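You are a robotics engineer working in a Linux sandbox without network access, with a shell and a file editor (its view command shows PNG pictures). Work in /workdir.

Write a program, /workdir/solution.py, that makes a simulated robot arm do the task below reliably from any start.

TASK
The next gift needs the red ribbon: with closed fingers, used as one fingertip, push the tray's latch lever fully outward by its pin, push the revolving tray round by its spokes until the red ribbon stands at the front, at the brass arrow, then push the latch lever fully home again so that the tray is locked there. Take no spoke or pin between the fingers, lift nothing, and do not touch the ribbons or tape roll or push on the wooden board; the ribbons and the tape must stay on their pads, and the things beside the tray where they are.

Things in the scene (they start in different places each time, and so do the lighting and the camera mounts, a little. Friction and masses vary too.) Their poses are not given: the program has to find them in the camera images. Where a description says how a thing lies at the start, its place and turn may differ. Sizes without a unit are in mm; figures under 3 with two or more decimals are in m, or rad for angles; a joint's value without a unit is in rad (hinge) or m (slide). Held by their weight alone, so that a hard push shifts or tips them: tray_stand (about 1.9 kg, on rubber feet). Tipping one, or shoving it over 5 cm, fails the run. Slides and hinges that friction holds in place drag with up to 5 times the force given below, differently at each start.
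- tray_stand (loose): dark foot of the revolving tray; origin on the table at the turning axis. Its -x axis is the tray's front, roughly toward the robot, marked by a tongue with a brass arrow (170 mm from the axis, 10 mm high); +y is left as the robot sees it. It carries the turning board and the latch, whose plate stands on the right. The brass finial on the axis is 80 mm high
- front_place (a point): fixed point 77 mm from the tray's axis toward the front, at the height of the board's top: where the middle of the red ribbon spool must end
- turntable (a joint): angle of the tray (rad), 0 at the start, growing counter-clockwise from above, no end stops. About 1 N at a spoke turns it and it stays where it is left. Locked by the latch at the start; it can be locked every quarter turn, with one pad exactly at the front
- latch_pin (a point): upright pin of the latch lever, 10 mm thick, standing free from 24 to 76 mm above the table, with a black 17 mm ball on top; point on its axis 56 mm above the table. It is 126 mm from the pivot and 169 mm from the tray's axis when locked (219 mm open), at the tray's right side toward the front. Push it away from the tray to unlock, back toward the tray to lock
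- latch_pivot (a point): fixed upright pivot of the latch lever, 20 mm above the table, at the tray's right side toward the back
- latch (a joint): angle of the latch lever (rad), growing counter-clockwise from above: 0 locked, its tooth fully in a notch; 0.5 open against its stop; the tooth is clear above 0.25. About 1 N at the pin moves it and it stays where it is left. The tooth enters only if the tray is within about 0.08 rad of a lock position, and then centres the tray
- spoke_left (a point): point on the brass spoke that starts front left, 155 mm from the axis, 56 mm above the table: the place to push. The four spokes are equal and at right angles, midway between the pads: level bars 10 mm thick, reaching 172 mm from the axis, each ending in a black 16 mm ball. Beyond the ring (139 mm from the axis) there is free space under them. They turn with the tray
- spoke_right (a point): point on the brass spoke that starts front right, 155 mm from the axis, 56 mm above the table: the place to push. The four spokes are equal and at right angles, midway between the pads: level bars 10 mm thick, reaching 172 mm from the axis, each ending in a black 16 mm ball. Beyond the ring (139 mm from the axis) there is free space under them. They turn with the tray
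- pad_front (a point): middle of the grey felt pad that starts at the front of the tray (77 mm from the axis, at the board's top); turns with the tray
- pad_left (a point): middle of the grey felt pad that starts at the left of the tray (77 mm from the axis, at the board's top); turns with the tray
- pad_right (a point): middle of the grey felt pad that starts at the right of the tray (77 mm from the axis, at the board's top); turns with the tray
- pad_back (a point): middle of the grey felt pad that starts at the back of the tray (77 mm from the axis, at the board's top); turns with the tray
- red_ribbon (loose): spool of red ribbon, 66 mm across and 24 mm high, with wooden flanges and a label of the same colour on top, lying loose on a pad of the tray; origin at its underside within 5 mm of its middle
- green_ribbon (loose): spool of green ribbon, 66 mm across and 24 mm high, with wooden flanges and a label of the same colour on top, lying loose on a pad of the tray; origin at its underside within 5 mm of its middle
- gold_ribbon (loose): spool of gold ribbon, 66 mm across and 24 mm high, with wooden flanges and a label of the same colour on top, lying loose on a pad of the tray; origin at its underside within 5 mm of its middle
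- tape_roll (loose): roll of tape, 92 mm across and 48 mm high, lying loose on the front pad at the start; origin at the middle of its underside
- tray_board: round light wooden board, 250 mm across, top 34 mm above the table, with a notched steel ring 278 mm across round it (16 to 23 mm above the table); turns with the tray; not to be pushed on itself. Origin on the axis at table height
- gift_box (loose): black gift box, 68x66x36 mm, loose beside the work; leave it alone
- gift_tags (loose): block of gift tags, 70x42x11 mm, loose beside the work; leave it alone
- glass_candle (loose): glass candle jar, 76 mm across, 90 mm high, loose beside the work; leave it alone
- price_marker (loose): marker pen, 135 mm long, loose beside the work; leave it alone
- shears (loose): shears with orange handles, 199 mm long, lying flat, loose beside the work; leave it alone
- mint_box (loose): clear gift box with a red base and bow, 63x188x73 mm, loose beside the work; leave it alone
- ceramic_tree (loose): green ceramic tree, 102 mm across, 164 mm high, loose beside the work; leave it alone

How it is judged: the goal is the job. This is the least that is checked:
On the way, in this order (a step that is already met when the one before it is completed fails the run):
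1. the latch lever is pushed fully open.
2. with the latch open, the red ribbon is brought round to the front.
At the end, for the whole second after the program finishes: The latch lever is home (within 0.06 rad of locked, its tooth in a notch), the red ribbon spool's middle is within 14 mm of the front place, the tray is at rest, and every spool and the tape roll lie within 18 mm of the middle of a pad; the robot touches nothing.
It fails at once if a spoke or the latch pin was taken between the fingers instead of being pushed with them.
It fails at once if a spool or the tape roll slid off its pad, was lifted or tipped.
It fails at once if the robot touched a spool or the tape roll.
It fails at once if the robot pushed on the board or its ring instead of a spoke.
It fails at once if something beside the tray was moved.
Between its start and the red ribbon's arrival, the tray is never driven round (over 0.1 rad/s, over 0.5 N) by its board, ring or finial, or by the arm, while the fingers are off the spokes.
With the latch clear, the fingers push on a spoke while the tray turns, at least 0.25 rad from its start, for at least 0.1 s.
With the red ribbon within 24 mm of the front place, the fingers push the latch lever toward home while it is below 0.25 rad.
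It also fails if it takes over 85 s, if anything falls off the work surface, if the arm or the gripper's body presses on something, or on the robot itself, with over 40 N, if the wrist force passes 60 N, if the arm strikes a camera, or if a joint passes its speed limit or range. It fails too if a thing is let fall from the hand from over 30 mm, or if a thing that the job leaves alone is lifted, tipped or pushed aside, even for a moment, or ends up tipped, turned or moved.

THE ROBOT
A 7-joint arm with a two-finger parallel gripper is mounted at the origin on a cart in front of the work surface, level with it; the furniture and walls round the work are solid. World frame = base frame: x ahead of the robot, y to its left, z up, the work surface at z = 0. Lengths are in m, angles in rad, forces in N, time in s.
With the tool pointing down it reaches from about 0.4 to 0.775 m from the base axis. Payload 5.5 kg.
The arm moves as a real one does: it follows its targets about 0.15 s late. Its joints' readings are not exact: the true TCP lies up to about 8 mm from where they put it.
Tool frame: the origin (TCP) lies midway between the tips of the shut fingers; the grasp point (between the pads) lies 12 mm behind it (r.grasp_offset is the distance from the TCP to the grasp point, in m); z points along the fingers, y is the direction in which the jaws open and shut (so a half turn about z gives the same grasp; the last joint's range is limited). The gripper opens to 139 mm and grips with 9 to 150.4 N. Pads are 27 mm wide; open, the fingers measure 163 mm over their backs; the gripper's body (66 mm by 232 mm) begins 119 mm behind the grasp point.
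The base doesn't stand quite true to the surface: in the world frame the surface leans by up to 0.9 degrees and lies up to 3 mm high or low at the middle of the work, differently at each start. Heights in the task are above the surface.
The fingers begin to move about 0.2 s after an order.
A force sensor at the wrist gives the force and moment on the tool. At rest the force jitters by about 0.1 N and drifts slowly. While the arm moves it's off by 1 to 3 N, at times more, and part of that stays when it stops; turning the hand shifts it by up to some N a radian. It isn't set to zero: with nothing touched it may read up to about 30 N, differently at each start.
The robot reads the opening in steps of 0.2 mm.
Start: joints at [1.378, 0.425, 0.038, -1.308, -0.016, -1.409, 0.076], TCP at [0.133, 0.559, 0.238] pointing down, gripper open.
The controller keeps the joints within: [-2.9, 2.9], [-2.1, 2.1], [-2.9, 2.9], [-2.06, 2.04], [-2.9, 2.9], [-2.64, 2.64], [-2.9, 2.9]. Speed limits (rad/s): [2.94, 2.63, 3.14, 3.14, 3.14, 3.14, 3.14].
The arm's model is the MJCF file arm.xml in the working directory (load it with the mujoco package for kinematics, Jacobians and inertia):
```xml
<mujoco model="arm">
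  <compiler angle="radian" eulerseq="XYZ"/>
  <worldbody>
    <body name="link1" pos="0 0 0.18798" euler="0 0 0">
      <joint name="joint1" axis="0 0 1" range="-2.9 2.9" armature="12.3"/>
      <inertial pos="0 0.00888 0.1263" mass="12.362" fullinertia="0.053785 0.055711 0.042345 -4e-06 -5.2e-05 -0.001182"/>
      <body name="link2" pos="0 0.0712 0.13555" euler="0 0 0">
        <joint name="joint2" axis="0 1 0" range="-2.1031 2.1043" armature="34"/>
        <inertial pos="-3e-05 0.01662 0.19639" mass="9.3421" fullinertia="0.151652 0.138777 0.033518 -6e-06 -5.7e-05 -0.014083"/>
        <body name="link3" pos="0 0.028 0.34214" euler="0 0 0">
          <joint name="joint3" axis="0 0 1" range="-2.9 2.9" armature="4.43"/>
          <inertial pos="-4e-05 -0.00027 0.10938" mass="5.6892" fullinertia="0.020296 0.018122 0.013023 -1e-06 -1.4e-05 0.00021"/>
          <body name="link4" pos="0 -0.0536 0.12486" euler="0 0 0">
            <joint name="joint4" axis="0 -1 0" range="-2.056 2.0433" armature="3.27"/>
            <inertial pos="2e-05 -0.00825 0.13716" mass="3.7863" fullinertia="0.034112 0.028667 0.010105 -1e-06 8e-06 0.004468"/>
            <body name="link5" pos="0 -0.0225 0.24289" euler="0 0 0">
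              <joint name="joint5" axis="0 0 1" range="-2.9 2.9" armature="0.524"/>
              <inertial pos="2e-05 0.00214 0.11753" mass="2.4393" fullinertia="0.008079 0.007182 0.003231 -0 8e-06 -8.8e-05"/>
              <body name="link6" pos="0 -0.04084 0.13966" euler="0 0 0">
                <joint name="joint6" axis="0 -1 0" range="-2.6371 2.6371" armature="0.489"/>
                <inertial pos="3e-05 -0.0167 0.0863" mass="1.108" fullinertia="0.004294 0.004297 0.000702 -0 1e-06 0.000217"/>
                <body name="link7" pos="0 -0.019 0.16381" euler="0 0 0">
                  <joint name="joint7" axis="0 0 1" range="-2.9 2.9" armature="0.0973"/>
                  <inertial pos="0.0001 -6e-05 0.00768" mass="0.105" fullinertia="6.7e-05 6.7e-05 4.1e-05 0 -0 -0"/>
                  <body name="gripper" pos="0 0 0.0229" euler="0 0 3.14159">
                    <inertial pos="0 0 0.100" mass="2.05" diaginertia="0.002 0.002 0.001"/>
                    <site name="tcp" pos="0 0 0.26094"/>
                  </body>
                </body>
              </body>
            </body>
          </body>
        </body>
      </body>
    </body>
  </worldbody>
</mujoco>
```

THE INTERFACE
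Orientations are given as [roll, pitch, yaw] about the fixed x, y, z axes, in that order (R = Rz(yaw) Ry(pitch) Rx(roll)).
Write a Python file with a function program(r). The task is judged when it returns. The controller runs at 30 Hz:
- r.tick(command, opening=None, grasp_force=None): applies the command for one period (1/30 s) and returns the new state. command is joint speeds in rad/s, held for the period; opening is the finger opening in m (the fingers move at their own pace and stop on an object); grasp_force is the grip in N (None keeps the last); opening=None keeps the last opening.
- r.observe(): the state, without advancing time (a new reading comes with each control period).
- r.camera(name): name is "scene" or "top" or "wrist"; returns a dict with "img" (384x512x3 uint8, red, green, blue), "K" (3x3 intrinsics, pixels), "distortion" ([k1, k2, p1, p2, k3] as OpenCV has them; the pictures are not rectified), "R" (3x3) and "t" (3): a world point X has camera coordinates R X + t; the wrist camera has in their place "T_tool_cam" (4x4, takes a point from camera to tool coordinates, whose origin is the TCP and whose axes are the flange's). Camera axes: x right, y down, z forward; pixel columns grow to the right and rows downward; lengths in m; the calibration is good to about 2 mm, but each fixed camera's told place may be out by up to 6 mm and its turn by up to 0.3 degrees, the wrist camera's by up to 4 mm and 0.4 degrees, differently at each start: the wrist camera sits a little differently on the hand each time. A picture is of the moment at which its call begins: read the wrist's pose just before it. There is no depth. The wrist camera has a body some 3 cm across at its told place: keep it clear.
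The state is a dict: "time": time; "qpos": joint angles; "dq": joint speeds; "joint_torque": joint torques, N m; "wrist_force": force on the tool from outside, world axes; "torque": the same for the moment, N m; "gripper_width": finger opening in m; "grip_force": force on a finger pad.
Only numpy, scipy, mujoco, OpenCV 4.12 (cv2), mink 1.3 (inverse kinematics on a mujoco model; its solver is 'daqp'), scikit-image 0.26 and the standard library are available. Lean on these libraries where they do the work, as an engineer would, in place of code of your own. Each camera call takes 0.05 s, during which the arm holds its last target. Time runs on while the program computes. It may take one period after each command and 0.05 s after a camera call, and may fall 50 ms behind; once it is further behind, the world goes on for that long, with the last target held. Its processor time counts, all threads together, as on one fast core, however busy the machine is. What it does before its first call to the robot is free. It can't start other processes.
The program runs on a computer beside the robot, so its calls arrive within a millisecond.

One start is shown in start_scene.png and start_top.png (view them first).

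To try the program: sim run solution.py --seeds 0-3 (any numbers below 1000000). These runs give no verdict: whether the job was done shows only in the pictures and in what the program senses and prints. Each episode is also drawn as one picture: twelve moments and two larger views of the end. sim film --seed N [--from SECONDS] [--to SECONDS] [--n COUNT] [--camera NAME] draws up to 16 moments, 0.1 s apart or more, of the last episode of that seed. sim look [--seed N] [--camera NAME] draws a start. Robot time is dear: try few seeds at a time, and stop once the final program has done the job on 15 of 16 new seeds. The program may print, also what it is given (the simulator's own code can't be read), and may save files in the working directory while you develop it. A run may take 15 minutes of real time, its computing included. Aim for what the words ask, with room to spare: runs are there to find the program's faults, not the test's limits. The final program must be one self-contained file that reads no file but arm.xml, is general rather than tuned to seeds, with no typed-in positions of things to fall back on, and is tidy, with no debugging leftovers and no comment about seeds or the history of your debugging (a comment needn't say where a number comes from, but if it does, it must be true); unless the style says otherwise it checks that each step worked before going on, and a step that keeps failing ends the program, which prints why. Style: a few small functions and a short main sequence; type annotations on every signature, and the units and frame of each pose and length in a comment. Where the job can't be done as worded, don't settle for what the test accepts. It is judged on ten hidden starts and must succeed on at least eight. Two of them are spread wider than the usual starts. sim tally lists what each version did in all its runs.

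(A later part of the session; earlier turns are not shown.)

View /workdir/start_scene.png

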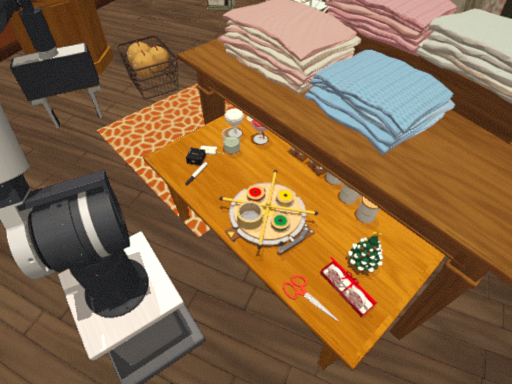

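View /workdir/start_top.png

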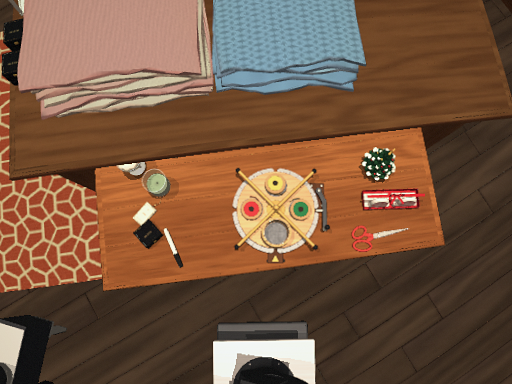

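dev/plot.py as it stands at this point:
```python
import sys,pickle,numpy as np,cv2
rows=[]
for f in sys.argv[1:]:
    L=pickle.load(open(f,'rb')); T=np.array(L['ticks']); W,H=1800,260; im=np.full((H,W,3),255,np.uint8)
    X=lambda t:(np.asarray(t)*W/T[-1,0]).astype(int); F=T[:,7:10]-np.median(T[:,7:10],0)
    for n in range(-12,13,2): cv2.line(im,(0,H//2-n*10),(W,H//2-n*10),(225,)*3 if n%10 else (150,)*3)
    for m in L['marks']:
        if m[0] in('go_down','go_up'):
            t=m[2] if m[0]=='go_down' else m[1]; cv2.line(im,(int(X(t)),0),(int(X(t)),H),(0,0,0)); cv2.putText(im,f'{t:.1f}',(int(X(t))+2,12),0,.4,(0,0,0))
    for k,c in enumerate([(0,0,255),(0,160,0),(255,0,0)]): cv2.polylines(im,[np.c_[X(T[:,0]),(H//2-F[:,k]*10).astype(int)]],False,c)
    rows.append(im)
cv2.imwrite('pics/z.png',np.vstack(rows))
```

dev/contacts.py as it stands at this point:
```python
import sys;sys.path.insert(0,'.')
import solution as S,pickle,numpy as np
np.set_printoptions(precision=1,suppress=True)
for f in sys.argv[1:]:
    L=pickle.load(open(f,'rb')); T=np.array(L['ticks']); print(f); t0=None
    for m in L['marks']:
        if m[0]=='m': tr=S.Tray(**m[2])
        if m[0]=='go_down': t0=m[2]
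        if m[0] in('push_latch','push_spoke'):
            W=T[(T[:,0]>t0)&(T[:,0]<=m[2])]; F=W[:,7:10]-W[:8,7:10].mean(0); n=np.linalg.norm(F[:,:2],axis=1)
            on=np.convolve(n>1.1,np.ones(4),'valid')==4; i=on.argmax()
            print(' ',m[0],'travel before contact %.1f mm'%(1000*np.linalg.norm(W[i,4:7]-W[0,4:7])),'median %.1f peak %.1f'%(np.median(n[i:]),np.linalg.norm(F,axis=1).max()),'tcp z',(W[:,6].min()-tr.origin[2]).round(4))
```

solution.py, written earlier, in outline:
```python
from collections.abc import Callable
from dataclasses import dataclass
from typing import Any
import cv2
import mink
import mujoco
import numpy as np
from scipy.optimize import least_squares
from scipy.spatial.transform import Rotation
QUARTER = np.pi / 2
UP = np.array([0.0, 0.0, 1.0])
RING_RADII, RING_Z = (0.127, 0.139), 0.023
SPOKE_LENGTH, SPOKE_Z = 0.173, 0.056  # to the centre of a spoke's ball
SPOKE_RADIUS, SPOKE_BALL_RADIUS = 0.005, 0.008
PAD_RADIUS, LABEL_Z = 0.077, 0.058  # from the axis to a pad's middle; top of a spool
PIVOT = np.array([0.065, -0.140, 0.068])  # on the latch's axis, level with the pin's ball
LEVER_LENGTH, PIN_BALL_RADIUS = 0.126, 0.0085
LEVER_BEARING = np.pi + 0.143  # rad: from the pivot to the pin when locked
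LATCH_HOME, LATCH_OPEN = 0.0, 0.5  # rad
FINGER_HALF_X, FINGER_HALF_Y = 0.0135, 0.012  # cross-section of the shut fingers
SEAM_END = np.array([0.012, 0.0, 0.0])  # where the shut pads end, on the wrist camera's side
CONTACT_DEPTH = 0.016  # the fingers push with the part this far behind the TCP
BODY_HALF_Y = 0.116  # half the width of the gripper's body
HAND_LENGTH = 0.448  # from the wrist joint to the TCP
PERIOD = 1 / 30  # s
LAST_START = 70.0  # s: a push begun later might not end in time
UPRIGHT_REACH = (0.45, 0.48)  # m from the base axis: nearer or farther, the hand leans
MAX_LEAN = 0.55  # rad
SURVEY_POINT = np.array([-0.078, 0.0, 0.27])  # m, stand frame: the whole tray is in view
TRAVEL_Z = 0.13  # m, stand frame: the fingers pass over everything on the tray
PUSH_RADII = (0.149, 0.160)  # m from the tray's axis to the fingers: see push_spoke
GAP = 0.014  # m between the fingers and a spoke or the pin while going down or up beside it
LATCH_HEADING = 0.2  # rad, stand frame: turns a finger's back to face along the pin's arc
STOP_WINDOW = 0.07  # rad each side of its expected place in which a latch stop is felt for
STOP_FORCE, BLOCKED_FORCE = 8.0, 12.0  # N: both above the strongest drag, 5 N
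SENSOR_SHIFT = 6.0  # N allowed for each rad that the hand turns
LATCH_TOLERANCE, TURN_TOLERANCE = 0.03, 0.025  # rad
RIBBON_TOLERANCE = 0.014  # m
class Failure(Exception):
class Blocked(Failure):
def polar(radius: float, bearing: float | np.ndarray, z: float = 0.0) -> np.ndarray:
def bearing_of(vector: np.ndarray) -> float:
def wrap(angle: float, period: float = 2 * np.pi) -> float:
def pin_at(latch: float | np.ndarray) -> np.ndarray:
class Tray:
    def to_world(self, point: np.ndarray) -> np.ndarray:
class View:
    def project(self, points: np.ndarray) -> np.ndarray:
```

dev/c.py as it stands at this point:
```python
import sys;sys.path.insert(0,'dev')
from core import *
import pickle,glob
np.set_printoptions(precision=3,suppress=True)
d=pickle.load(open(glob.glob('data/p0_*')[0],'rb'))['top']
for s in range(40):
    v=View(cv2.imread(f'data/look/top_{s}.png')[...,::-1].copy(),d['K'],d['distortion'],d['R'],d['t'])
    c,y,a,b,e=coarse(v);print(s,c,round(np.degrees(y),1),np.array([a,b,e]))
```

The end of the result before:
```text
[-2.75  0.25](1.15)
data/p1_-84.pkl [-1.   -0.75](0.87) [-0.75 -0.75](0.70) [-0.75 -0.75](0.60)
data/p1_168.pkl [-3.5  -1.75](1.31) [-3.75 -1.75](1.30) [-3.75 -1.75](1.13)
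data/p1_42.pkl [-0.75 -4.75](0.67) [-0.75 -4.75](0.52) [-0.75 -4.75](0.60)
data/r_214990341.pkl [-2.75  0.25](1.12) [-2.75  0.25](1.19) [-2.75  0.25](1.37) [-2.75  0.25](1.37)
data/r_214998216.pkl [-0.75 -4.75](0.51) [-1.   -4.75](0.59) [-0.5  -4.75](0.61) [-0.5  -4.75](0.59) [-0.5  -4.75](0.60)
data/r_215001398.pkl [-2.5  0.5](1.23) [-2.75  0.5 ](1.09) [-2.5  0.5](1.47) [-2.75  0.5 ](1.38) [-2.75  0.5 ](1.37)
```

```bash
cd /workdir; sed -i 's/^SEAM_END = .*/SEAM_END = np.array([0.0115, -0.0007, 0.0])  # end of the shut pads, seen from the wrist camera/' solution.py; mv data/r_* data/old; cat solution.py dev/wrap.py > dev/logged.py; sim run dev/logged.py --seeds 2,15,26,25; python dev/plot.py data/r_*; python dev/contacts.py data/r_*
```

View /workdir/pics/z.png

```text
seed 2: ran (49.07 s)
  peaks (forces smoothed over 0.04 s; joint_speed as a share of its limit): {'wrist_N': 11.33, 'joint_speed': 0.28}
  printed:
    t=4.0 o=[607.3 -75.2  -2.7] yaw=-0.243 latch=0.003 turn=-3.140 rib=155.9 mount=[-2.    1.25]
    t=14.8 o=[607.4 -75.3  -3.1] yaw=-0.248 latch=0.507 turn=3.139 rib=156.1 mount=[-2.25  1.25]
    t=25.8 o=[607.6 -75.4  -2.9] yaw=-0.245 latch=0.501 turn=1.618 rib=110.1 mount=[-2.25  1.25]
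    t=36.9 o=[607.5 -75.3  -3.2] yaw=-0.248 latch=0.509 turn=-0.005 rib=5.4 mount=[-2.25  1.25]
    t=47.7 o=[607.3 -75.3  -3.1] yaw=-0.243 latch=0.005 turn=-0.001 rib=5.0 mount=[-2.25  1.25]
    done: latch at 0.005 rad, red ribbon 0.0050 m from the front place
    data/r_215271439.pkl
seed 15: ran (45.15 s, 0.05 s of it while the program computed)
  peaks (forces smoothed over 0.04 s; joint_speed as a share of its limit): {'wrist_N': 11.42, 'joint_speed': 0.25}
  printed:
    t=3.5 o=[584.8  47.2  -0.6] yaw=-0.268 latch=0.003 turn=1.574 rib=109.5 mount=[-0.25 -4.  ]
    t=14.6 o=[ 5.847e+02  4.690e+01 -4.000e-01] yaw=-0.267 latch=0.496 turn=1.577 rib=109.6 mount=[-0.25 -4.25]
    t=25.6 o=[ 5.847e+02  4.740e+01 -5.000e-01] yaw=-0.269 latch=0.504 turn=0.050 rib=5.0 mount=[ 0. -4.]
    t=33.1 o=[ 5.847e+02  4.720e+01 -3.000e-01] yaw=-0.267 latch=0.496 turn=0.008 rib=2.1 mount=[ 0. -4.]
    t=43.8 o=[ 5.846e+02  4.730e+01 -2.000e-01] yaw=-0.267 latch=0.001 turn=0.007 rib=2.3 mount=[ 0. -4.]
    done: latch at 0.001 rad, red ribbon 0.0023 m from the front place
    data/r_215266901.pkl
seed 26: ran (37.17 s, 0.05 s of it while the program computed)
  peaks (forces smoothed over 0.04 s; joint_speed as a share of its limit): {'wrist_N': 12.3, 'joint_speed': 0.33}
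  printed:
    t=3.1 o=[551.8 173.3  -3.3] yaw=0.293 latch=0.010 turn=-1.574 rib=114.3 mount=[-3.25 -1.  ]
    t=14.3 o=[551.7 173.3  -3.2] yaw=0.293 latch=0.511 turn=-1.575 rib=114.4 mount=[-3.25 -1.  ]
    t=25.3 o=[551.7 173.2  -3.6] yaw=0.291 latch=0.517 turn=0.006 rib=5.4 mount=[-3.25 -1.  ]
    t=35.8 o=[551.6 173.2  -3.1] yaw=0.296 latch=0.005 turn=0.011 rib=4.8 mount=[-3.25 -1.  ]
    done: latch at 0.005 rad, red ribbon 0.0048 m from the front place
    data/r_215259263.pkl
seed 25: stopped at 28.86 s: the force at the wrist passed 60 N (28.86 s)
  peaks (forces smoothed over 0.04 s; joint_speed as a share of its limit): {'wrist_N': 76.33, 'joint_speed': 0.33}
  printed:
    t=4.1 o=[ 592.8 -128.7    1. ] yaw=-0.077 latch=0.005 turn=1.569 rib=108.1 mount=[-1.5  -3.25]
    t=15.0 o=[ 592.6 -128.5    1. ] yaw=-0.074 latch=0.507 turn=1.570 rib=108.1 mount=[-1.5  -3.25]
    t=26.0 o=[ 592.6 -128.3    0.9] yaw=-0.076 latch=0.504 turn=0.010 rib=3.4 mount=[-1.25 -3.  ]
    data/r_215255692.pkl
seed 2 drawn, picture: /workdir/pics/film_13_2.png
seed 15 drawn, picture: /workdir/pics/film_13_15.png
seed 25 drawn, picture: /workdir/pics/film_13_25.png
seed 26 drawn, picture: /workdir/pics/film_13_26.png
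4 run
data/r_215255692.pkl
  push_latch travel before contact 15.8 mm median 2.0 peak 13.4 tcp z 0.0524
  push_spoke travel before contact 19.8 mm median 2.1 peak 3.1 tcp z 0.0397
/workdir/dev/contacts.py:10: RuntimeWarning: Mean of empty slice.
  W=T[(T[:,0]>t0)&(T[:,0]<=m[2])]; F=W[:,7:10]-W[:8,7:10].mean(0); n=np.linalg.norm(F[:,:2],axis=1)
numpy/_core/_methods.py:136: RuntimeWarning: invalid value encountered in divide
  ret = um.true_divide(
Traceback (most recent call last):
  File "/workdir/dev/contacts.py", line 11, in <module>
    on=np.convolve(n>1.1,np.ones(4),'valid')==4; i=on.argmax()
       ~~~~~~~~~~~^^^^^^^^^^^^^^^^^^^^^^^^^^
ValueError: v cannot be empty
```

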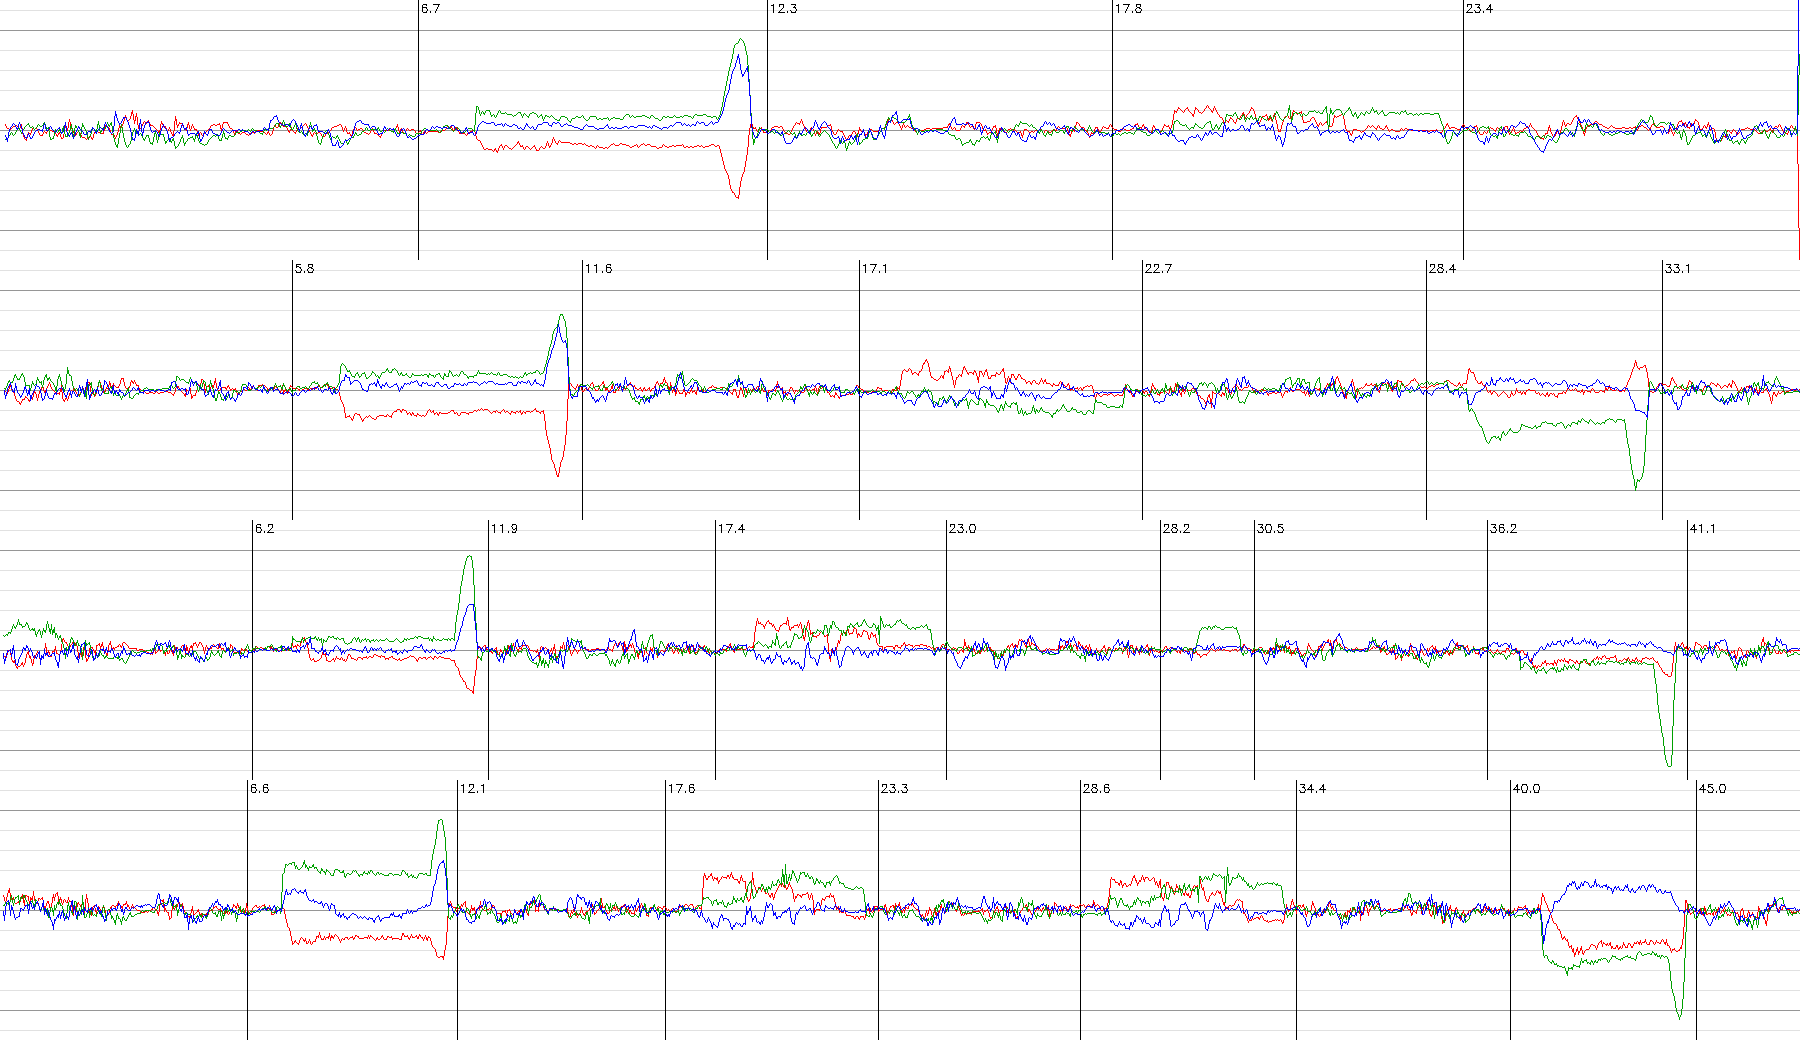

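```bash
cd /workdir; sim film --seed 25 --from 27.6 --to 28.86 --n 6 --camera scene; sim film --seed 25 --from 27.6 --to 28.86 --n 6 --camera wrist; python -c "
import pickle,numpy as np
np.set_printoptions(precision=3,suppress=True,linewidth=150)
L=pickle.load(open('data/r_215255692.pkl','rb'));T=np.array(L['ticks']);T[:,7:]-=T[-20,7:];print(T[-8:])"
```

View /workdir/pics/film_13_25.png

```text
picture: /workdir/pics/part_2_25.png
picture: /workdir/pics/part_3_25.png
[[ 28.6     0.558  -0.372   0.079   0.559  -0.371   0.09    0.055  -0.006  -0.435]
 [ 28.633   0.558  -0.372   0.076   0.559  -0.371   0.088  -0.14    0.508  -0.762]
 [ 28.667   0.558  -0.372   0.073   0.559  -0.371   0.085   0.291   0.491  -0.639]
 [ 28.7     0.558  -0.372   0.071   0.559  -0.371   0.082   0.729  -0.17   -1.387]
 [ 28.733   0.558  -0.372   0.068   0.559  -0.371   0.079   0.418   0.082  -0.983]
 [ 28.767   0.558  -0.372   0.066   0.559  -0.371   0.077   0.312   0.715  -1.275]
 [ 28.8     0.558  -0.372   0.064   0.559  -0.371   0.074   0.13   -0.266  -0.981]
 [ 28.833   0.558  -0.372   0.062   0.559  -0.372   0.072 -23.213  11.856  72.726]]
```

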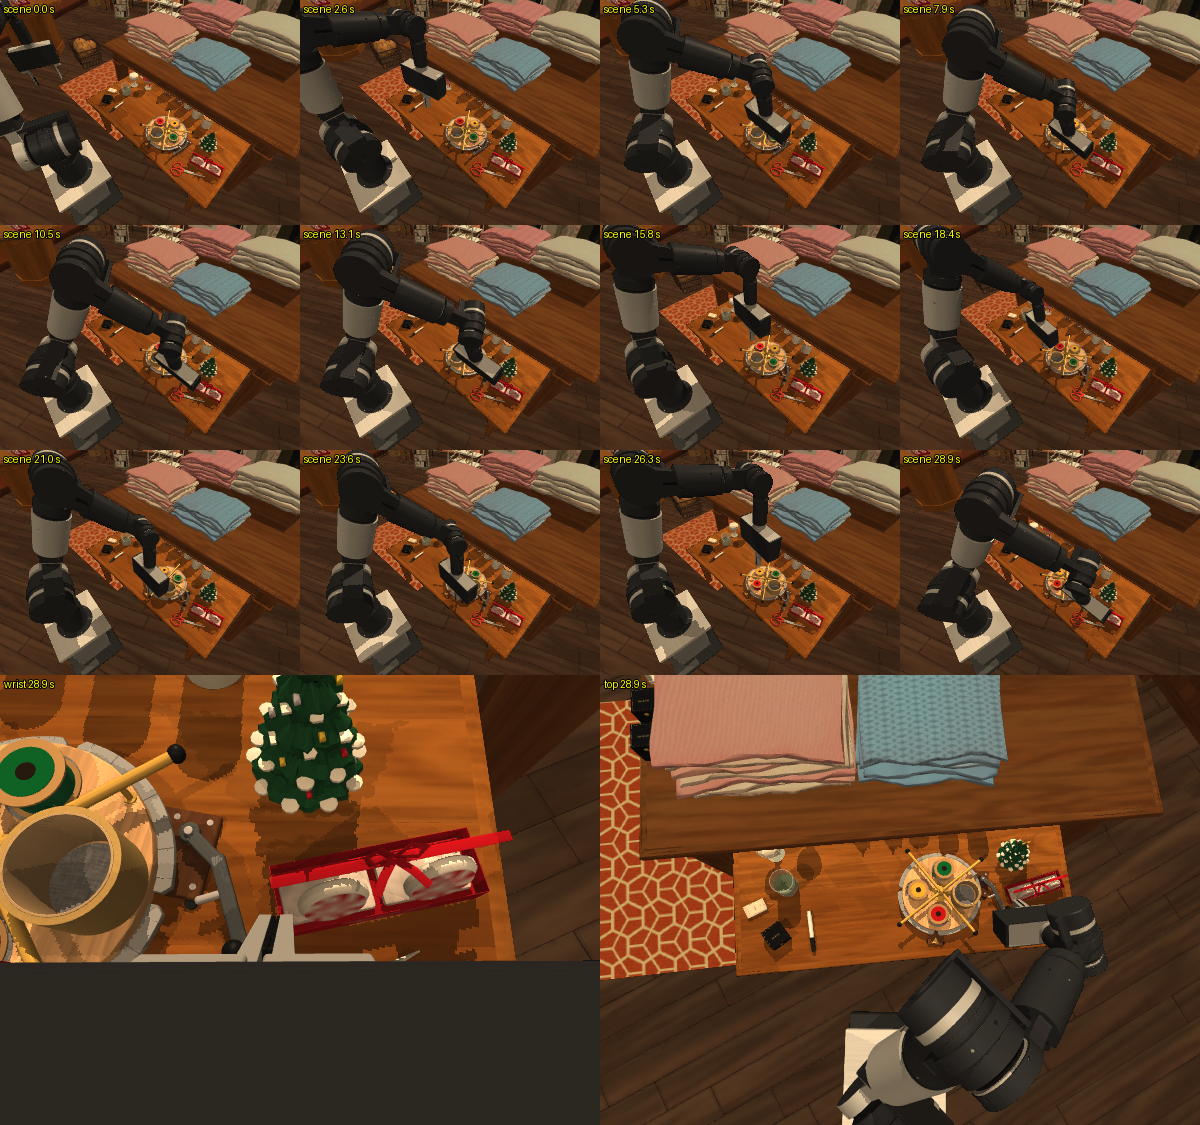

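```bash
cd /workdir; for s in $(seq 40 199); do p=$(sim look --seed $s --camera top | awk '{print $2}'); mv $p data/look/top_$s.png; done; cat > dev/clutter.py <<'E'
import sys;sys.path.insert(0,'.')
import solution as S,pickle,glob,numpy as np,cv2
d=pickle.load(open(glob.glob('data/p0_*')[0],'rb'))['top']
res=[];acc=0;poses=[]
for s in range(200):
    v=S.View(cv2.imread(f'data/look/top_{s}.png')[...,::-1].copy(),d['K'],d['distortion'],d['R'],d['t'])
    T=S.find_tray(v,.35); o,sp=S.fit_spokes(v,T); T=S.Tray(o,sp-np.pi/4); poses.append([*o,T.yaw])
    g=S.grid(np.array([0,-.23,.05]),.15,.001); c=v.colours(T.to_world(g.reshape(-1,3)).reshape(g.shape)); r,gr,b=np.moveaxis(c,-1,0)
    m=((gr<.3*r)&(b>.6*gr)&(r>50)|(gr>r*1.1)&(gr<90))&(np.linalg.norm(g[...,:2],axis=-1)>.2)
    m=cv2.morphologyEx(m.astype(np.uint8),cv2.MORPH_OPEN,np.ones((3,3)))>0
    acc=acc+m; dist=np.linalg.norm(g[m][:,:2]-S.pin_at(.5)[:2],axis=1).min() if m.any() else 1
    im=c.astype(np.uint8)[::-1,::-1,::-1].copy(); px=lambda p:(int(150-(p[1]+.23)*1000),int(150-p[0]*1000))
    cv2.circle(im,px(S.pin_at(.5)),8,(255,255,0),1); cv2.putText(im,f'{s} {dist*1000:.0f} yaw{T.yaw:.2f}',(3,290),0,.5,(255,255,255))
    res.append((dist,s,im))
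res.sort(key=lambda x:x[0]); print([(s,round(d*1000)) for d,s,_ in res[:30]])
A=cv2.cvtColor(np.clip(acc*60,0,255).astype(np.uint8)[::-1,::-1].copy(),cv2.COLOR_GRAY2BGR); cv2.circle(A,px(S.pin_at(.5)),8,(255,255,0),1)
ims=[A]+[r[2] for r in res[:23]]
cv2.imwrite('pics/z.png',np.vstack([np.hstack(ims[i*6:i*6+6]) for i in range(4)]))
p=np.array(poses);print(p.min(0),p.max(0))
E
python dev/clutter.py
```

View /workdir/pics/z.png

```text
[(162, 9), (94, 16), (177, 21), (30, 25), (197, 28), (120, 33), (76, 39), (146, 45), (13, 49), (46, 50), (148, 50), (168, 52), (40, 52), (2, 53), (122, 54), (152, 56), (110, 57), (60, 59), (144, 62), (25, 64), (143, 64), (114, 66), (108, 66), (67, 67), (166, 68), (35, 69), (23, 70), (36, 70), (20, 71), (185, 71)]
[ 0.54213446 -0.11167821 -0.03756196 -0.29285934] [0.6449347  0.1890534  0.02213412 0.32169175]
```

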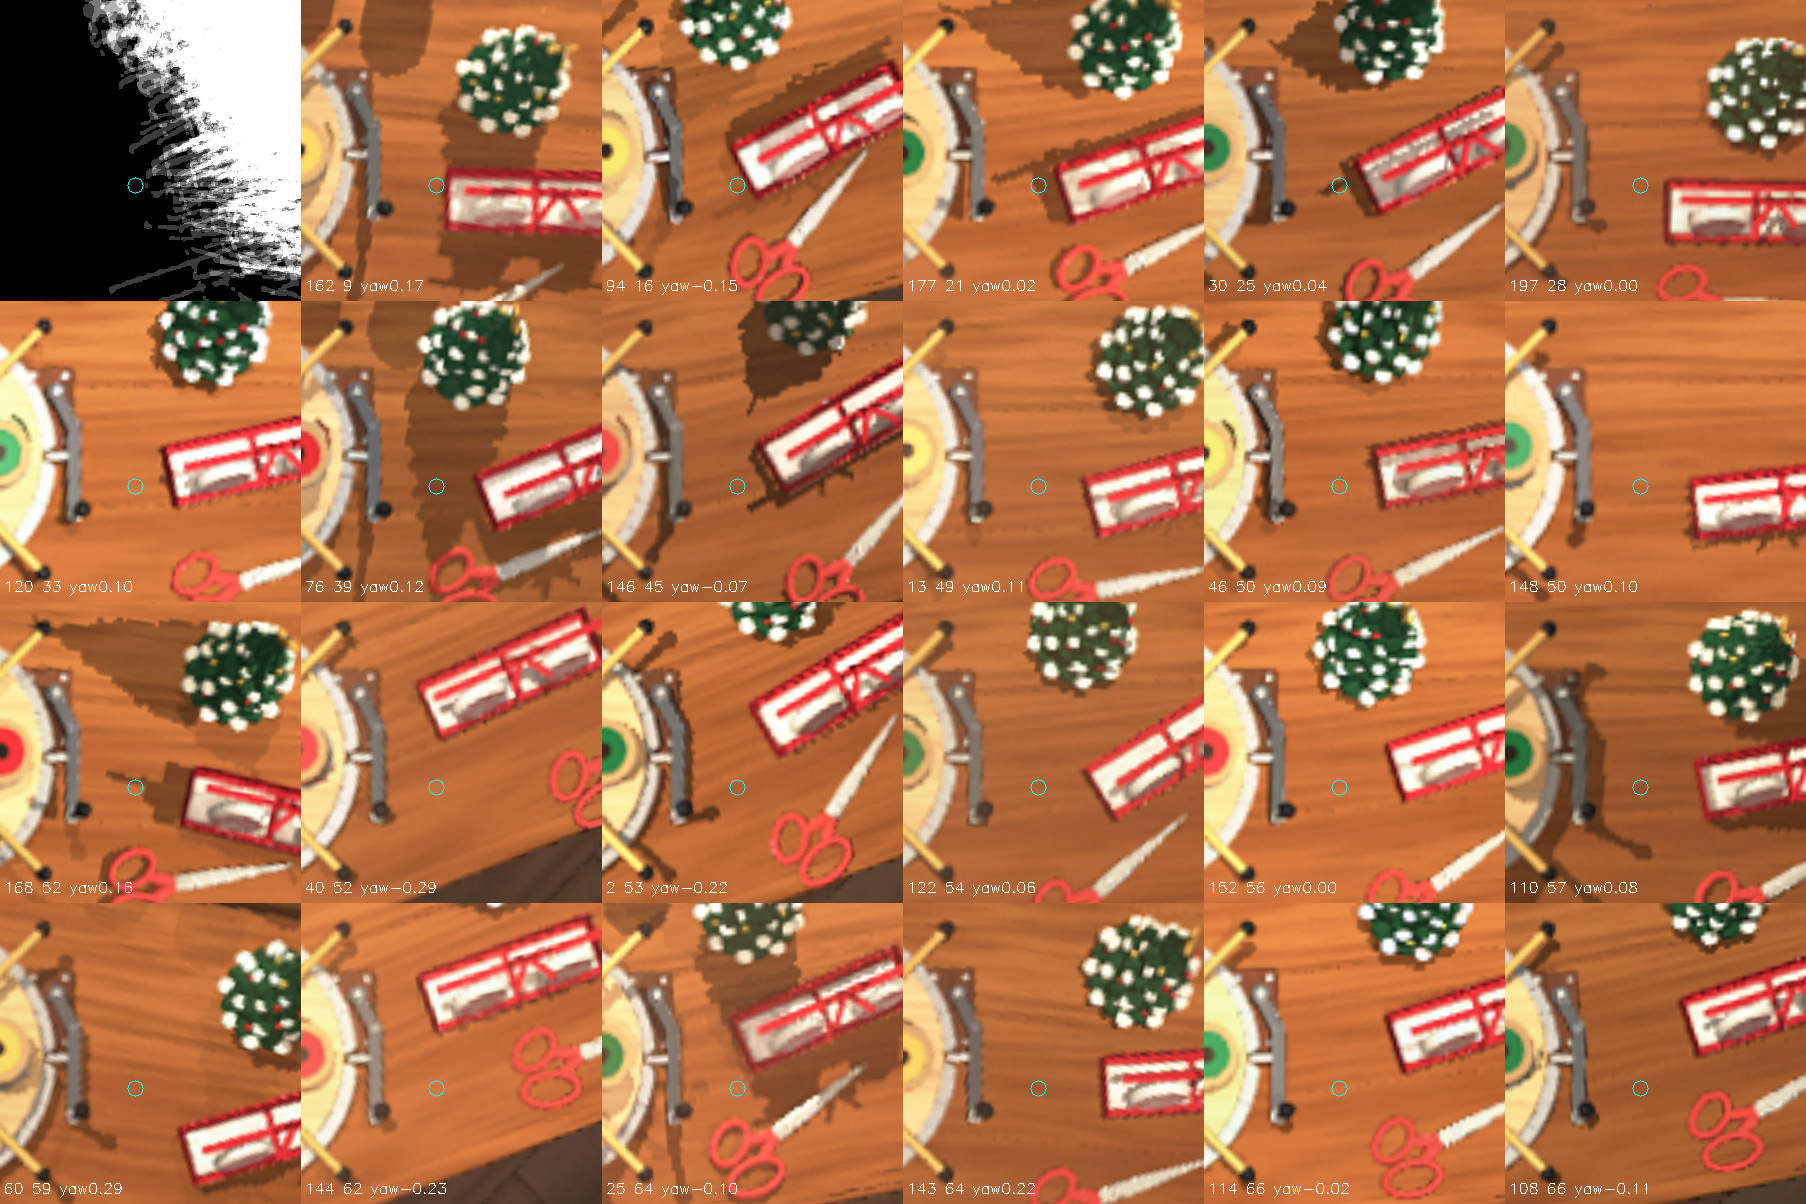

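```bash
cd /workdir; cat > dev/box.py <<'E'
import sys;sys.path.insert(0,'.')
import solution as S,pickle,numpy as np,cv2
rows=[]
for f in('data/r_215255692.pkl','data/r_215271439.pkl'):
    L=pickle.load(open(f,'rb')); ms=[m for m in L['marks'] if m[0]=='m']; tr=S.Tray(**ms[2][2]); v=S.View(**L['views'][3]); ims=[]
    for z in(0,.035,.07):
        g=S.grid(np.array([0,-.27,z]),.12,.0004); im=v.colours(tr.to_world(g.reshape(-1,3)).reshape(g.shape)).astype(np.uint8)[::-1,::-1,::-1].copy()
        px=lambda p:(int(300-(p[1]+.27)*2500),int(300-p[0]*2500)); cv2.circle(im,px(S.pin_at(.5)),21,(255,255,0),1)
        if '55692' in f:
            T=np.array(L['ticks']); P=S.hand_pose(tr.to_world(S.pin_at(.615)+S.polar(.0205,.2-np.pi/2)),tr.yaw+.2); R=P.rotation().as_matrix()
            C=T[-1,4:7]+np.array([[.0135,.012,0],[.0135,-.012,0],[-.0135,-.012,0],[-.0135,.012,0]])@R.T; C=S.Rotation.from_euler('z',-tr.yaw).apply(C-tr.origin); print(C.round(4))
            cv2.polylines(im,[np.array([px(c) for c in C])],True,(0,255,0))
        ims.append(im)
    rows.append(np.hstack(ims))
cv2.imwrite('pics/z.png',np.vstack(rows))
E
python dev/box.py
```

View /workdir/pics/z.png

```text
[[-0.0008 -0.2544  0.077 ]
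 [-0.0056 -0.2309  0.077 ]
 [-0.0294 -0.2358  0.0653]
 [-0.0247 -0.2593  0.0653]]
[[-0.0008 -0.2544  0.077 ]
 [-0.0056 -0.2309  0.077 ]
 [-0.0294 -0.2358  0.0653]
 [-0.0247 -0.2593  0.0653]]
[[-0.0008 -0.2544  0.077 ]
 [-0.0056 -0.2309  0.077 ]
 [-0.0294 -0.2358  0.0653]
 [-0.0247 -0.2593  0.0653]]
```

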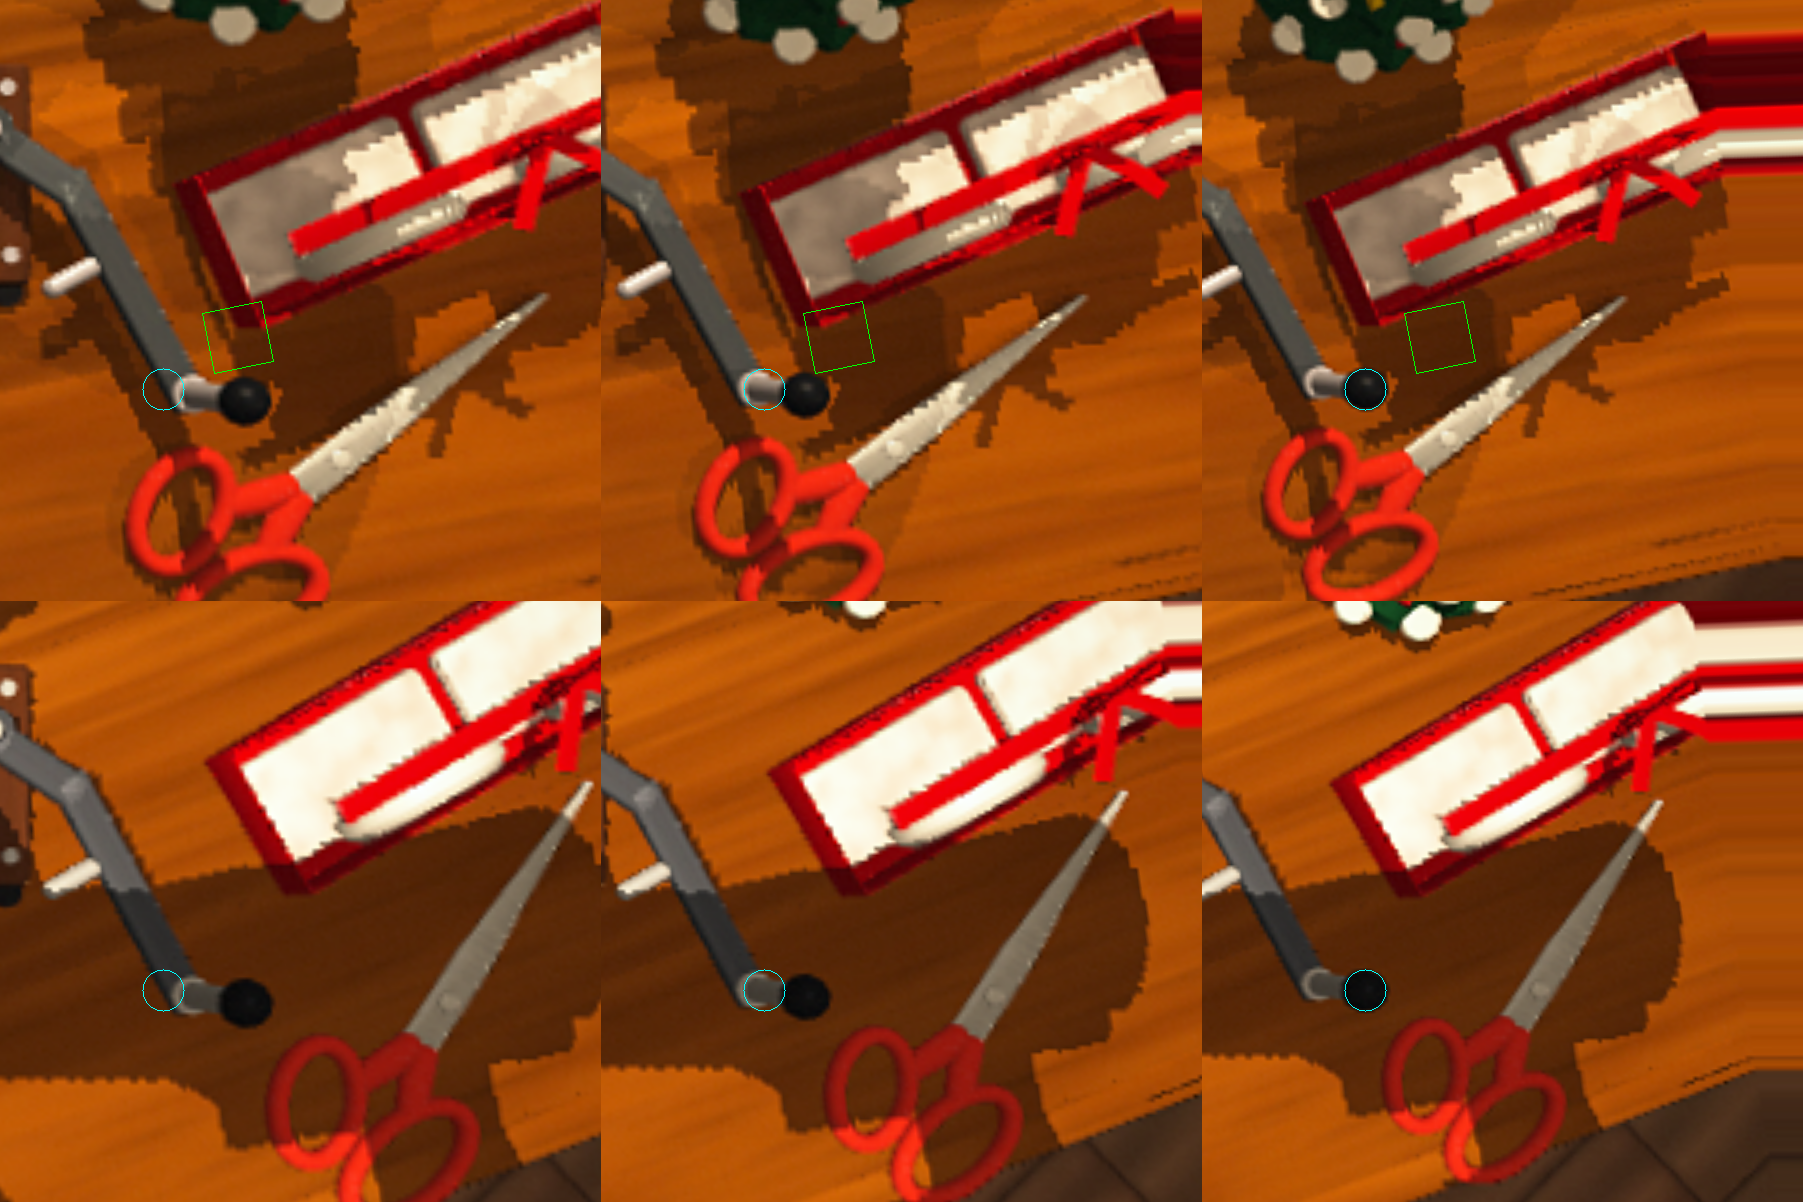

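```bash
cd /workdir; cat > dev/contacts.py <<'E'
import sys;sys.path.insert(0,'.')
import solution as S,pickle,numpy as np
for f in sys.argv[1:]:
    L=pickle.load(open(f,'rb')); T=np.array(L['ticks']); out=[]; t0=None
    for m in L['marks']:
        if m[0]=='m': tr=S.Tray(**m[2])
        if m[0]=='go_down': t0=m[2]
        if m[0] in('push_latch','push_spoke') and t0>m[1]:
            W=T[(T[:,0]>t0)&(T[:,0]<=m[2])]
            if len(W)<20: continue
            F=W[:,7:10]-W[2:9,7:10].mean(0); n=np.linalg.norm(F[:,:2],axis=1)
            i=(np.convolve(n>.9,np.ones(5),'valid')==5).argmax()
            if m[0]=='push_latch':
                nm=S.polar(1,tr.yaw+.2-np.pi/2); w=1 if tr.latch<.25 else -1
                e=lambda k,a:1000*((tr.to_world(S.pin_at(a))-W[k,4:7])@nm-w*.0205)
                j=(n>6.8).argmax() if n.max()>6.8 else n.argmax()
                j=n.argmax()
                out.append('latch%+d first %.1f stop %.1f (F %.1f/%.1f)'%(w,e(i,tr.latch),e(j,.25+.25*w),np.median(n[i:]),np.linalg.norm(F,axis=1).max()))
            else: out.append('spoke gap %.1f (F %.1f/%.1f)'%(1000*np.linalg.norm(W[i,4:7]-W[0,4:7]),np.median(n[i:]),np.linalg.norm(F,axis=1).max()))
    print(f[-10:],' | '.join(out))
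E
python dev/contacts.py data/r_*
cat > dev/clutter2.py <<'E'
import sys;sys.path.insert(0,'.')
import solution as S,pickle,glob,numpy as np,cv2
d=pickle.load(open(glob.glob('data/p0_*')[0],'rb'))['top']
res=[];pin=S.pin_at(.5)[:2]
def foot(h,gap,sh,fw):
    u=np.array([np.cos(h),np.sin(h)]);n=np.array([np.sin(h),-np.cos(h)])
    return np.array([pin+u*a+n*b for a in np.linspace(-.0145-sh,.0135+fw-sh,12) for b in np.linspace(.0085+gap,.0325+gap,10)])
C=[(.2,.013,-.006,.006),(.2,.008,.003,.003),(.2,.006,.005,.003),(.2,.004,.008,.003),(.0,.004,.008,.003),(.2,0,.008,.003)]
for s in range(200):
    v=S.View(cv2.imread(f'data/look/top_{s}.png')[...,::-1].copy(),d['K'],d['distortion'],d['R'],d['t'])
    T=S.find_tray(v,.35); o,sp=S.fit_spokes(v,T); T=S.Tray(o,sp-np.pi/4)
    g=S.grid(np.array([0,-.35,.005]),.2,.001); c=v.colours(T.to_world(g.reshape(-1,3)).reshape(g.shape)); r,gr,b=np.moveaxis(c,-1,0)
    m=((gr-b<.05*r)&(r-gr>.42*r)&(r>40))&(np.linalg.norm(g[...,:2],axis=-1)>.21)
    m=cv2.morphologyEx(m.astype(np.uint8),cv2.MORPH_CLOSE,np.ones((5,5)))
    cs,_=cv2.findContours(m,cv2.RETR_EXTERNAL,cv2.CHAIN_APPROX_NONE)
    if not cs: continue
    h=cv2.convexHull(max(cs,key=lambda k:cv2.contourArea(cv2.convexHull(k))))
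    P=lambda p:((p[1]+.55)*1000,(p[0]+.2)*1000)
    cl=[min(-cv2.pointPolygonTest(h,P(p),True) for p in foot(*k)) for k in C]
    im=c.astype(np.uint8)[...,::-1].copy(); cv2.polylines(im,[h],True,(0,255,0)); cv2.polylines(im,[cv2.convexHull(np.array([P(p) for p in foot(*C[2])]).astype(np.int32))],True,(255,255,0)); im=im[::-1,::-1][100:340,:300].copy(); cv2.putText(im,str(s),(3,230),0,.5,(255,255,255))
    res.append((cl,s,im))
res.sort(key=lambda x:x[0][2])
for cl,s,_ in res[:24]:print(s,np.round(cl))
print((np.array([r[0] for r in res])<2).sum(0))
cv2.imwrite('pics/z.png',np.vstack([np.hstack([r[2] for r in res[i*6:i*6+6]]) for i in range(4)]))
E
python dev/clutter2.py
```

View /workdir/pics/z.png

```text
255692.pkl latch+1 first -1.6 stop -2.8 (F 2.0/13.3) | spoke gap 19.8 (F 2.1/3.0)
259263.pkl latch+1 first -2.6 stop -3.7 (F 2.7/12.8) | spoke gap 12.8 (F 2.0/3.2) | latch-1 first -1.9 stop -3.5 (F 4.2/11.1)
266901.pkl latch+1 first -10.0 stop -3.1 (F 1.4/11.2) | spoke gap 18.3 (F 2.6/3.7) | spoke gap 12.3 (F 2.3/2.5) | latch-1 first 1.1 stop -2.2 (F 1.3/11.5)
271439.pkl latch+1 first -1.7 stop -2.6 (F 4.9/11.6) | spoke gap 18.2 (F 3.3/5.3) | spoke gap 10.9 (F 3.1/4.7) | latch-1 first -2.0 stop -2.5 (F 5.6/11.2)
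162 [-24. -22. -20. -19. -15. -15.]
94 [-27. -19. -16. -14. -10. -10.]
177 [-15. -10.  -8.  -6.  -6.  -2.]
197 [-9. -7. -5. -4. -0.  0.]
30 [-13.  -7.  -5.  -2.  -1.   2.]
120 [-1.  4.  6.  8.  7. 12.]
146 [-1.  8. 10. 13. 15. 17.]
76 [ 7. 12. 14. 16. 15. 20.]
148 [12. 16. 17. 19. 22. 23.]
168 [17. 18. 19. 20. 22. 24.]
13 [14. 19. 21. 23. 22. 27.]
46 [12. 22. 25. 28. 33. 31.]
122 [19. 24. 26. 29. 29. 33.]
60 [35. 28. 27. 25. 23. 27.]
2 [14. 25. 28. 32. 37. 35.]
152 [21. 27. 30. 32. 32. 36.]
110 [24. 29. 31. 33. 32. 37.]
35 [35. 36. 37. 37. 39. 41.]
143 [33. 36. 38. 40. 42. 44.]
114 [31. 37. 39. 42. 43. 46.]
67 [28. 38. 40. 44. 47. 47.]
108 [30. 38. 41. 44. 47. 47.]
25 [25. 38. 41. 44. 50. 47.]
23 [31. 40. 42. 46. 49. 49.]
[7 5 5 5 5 5]
```

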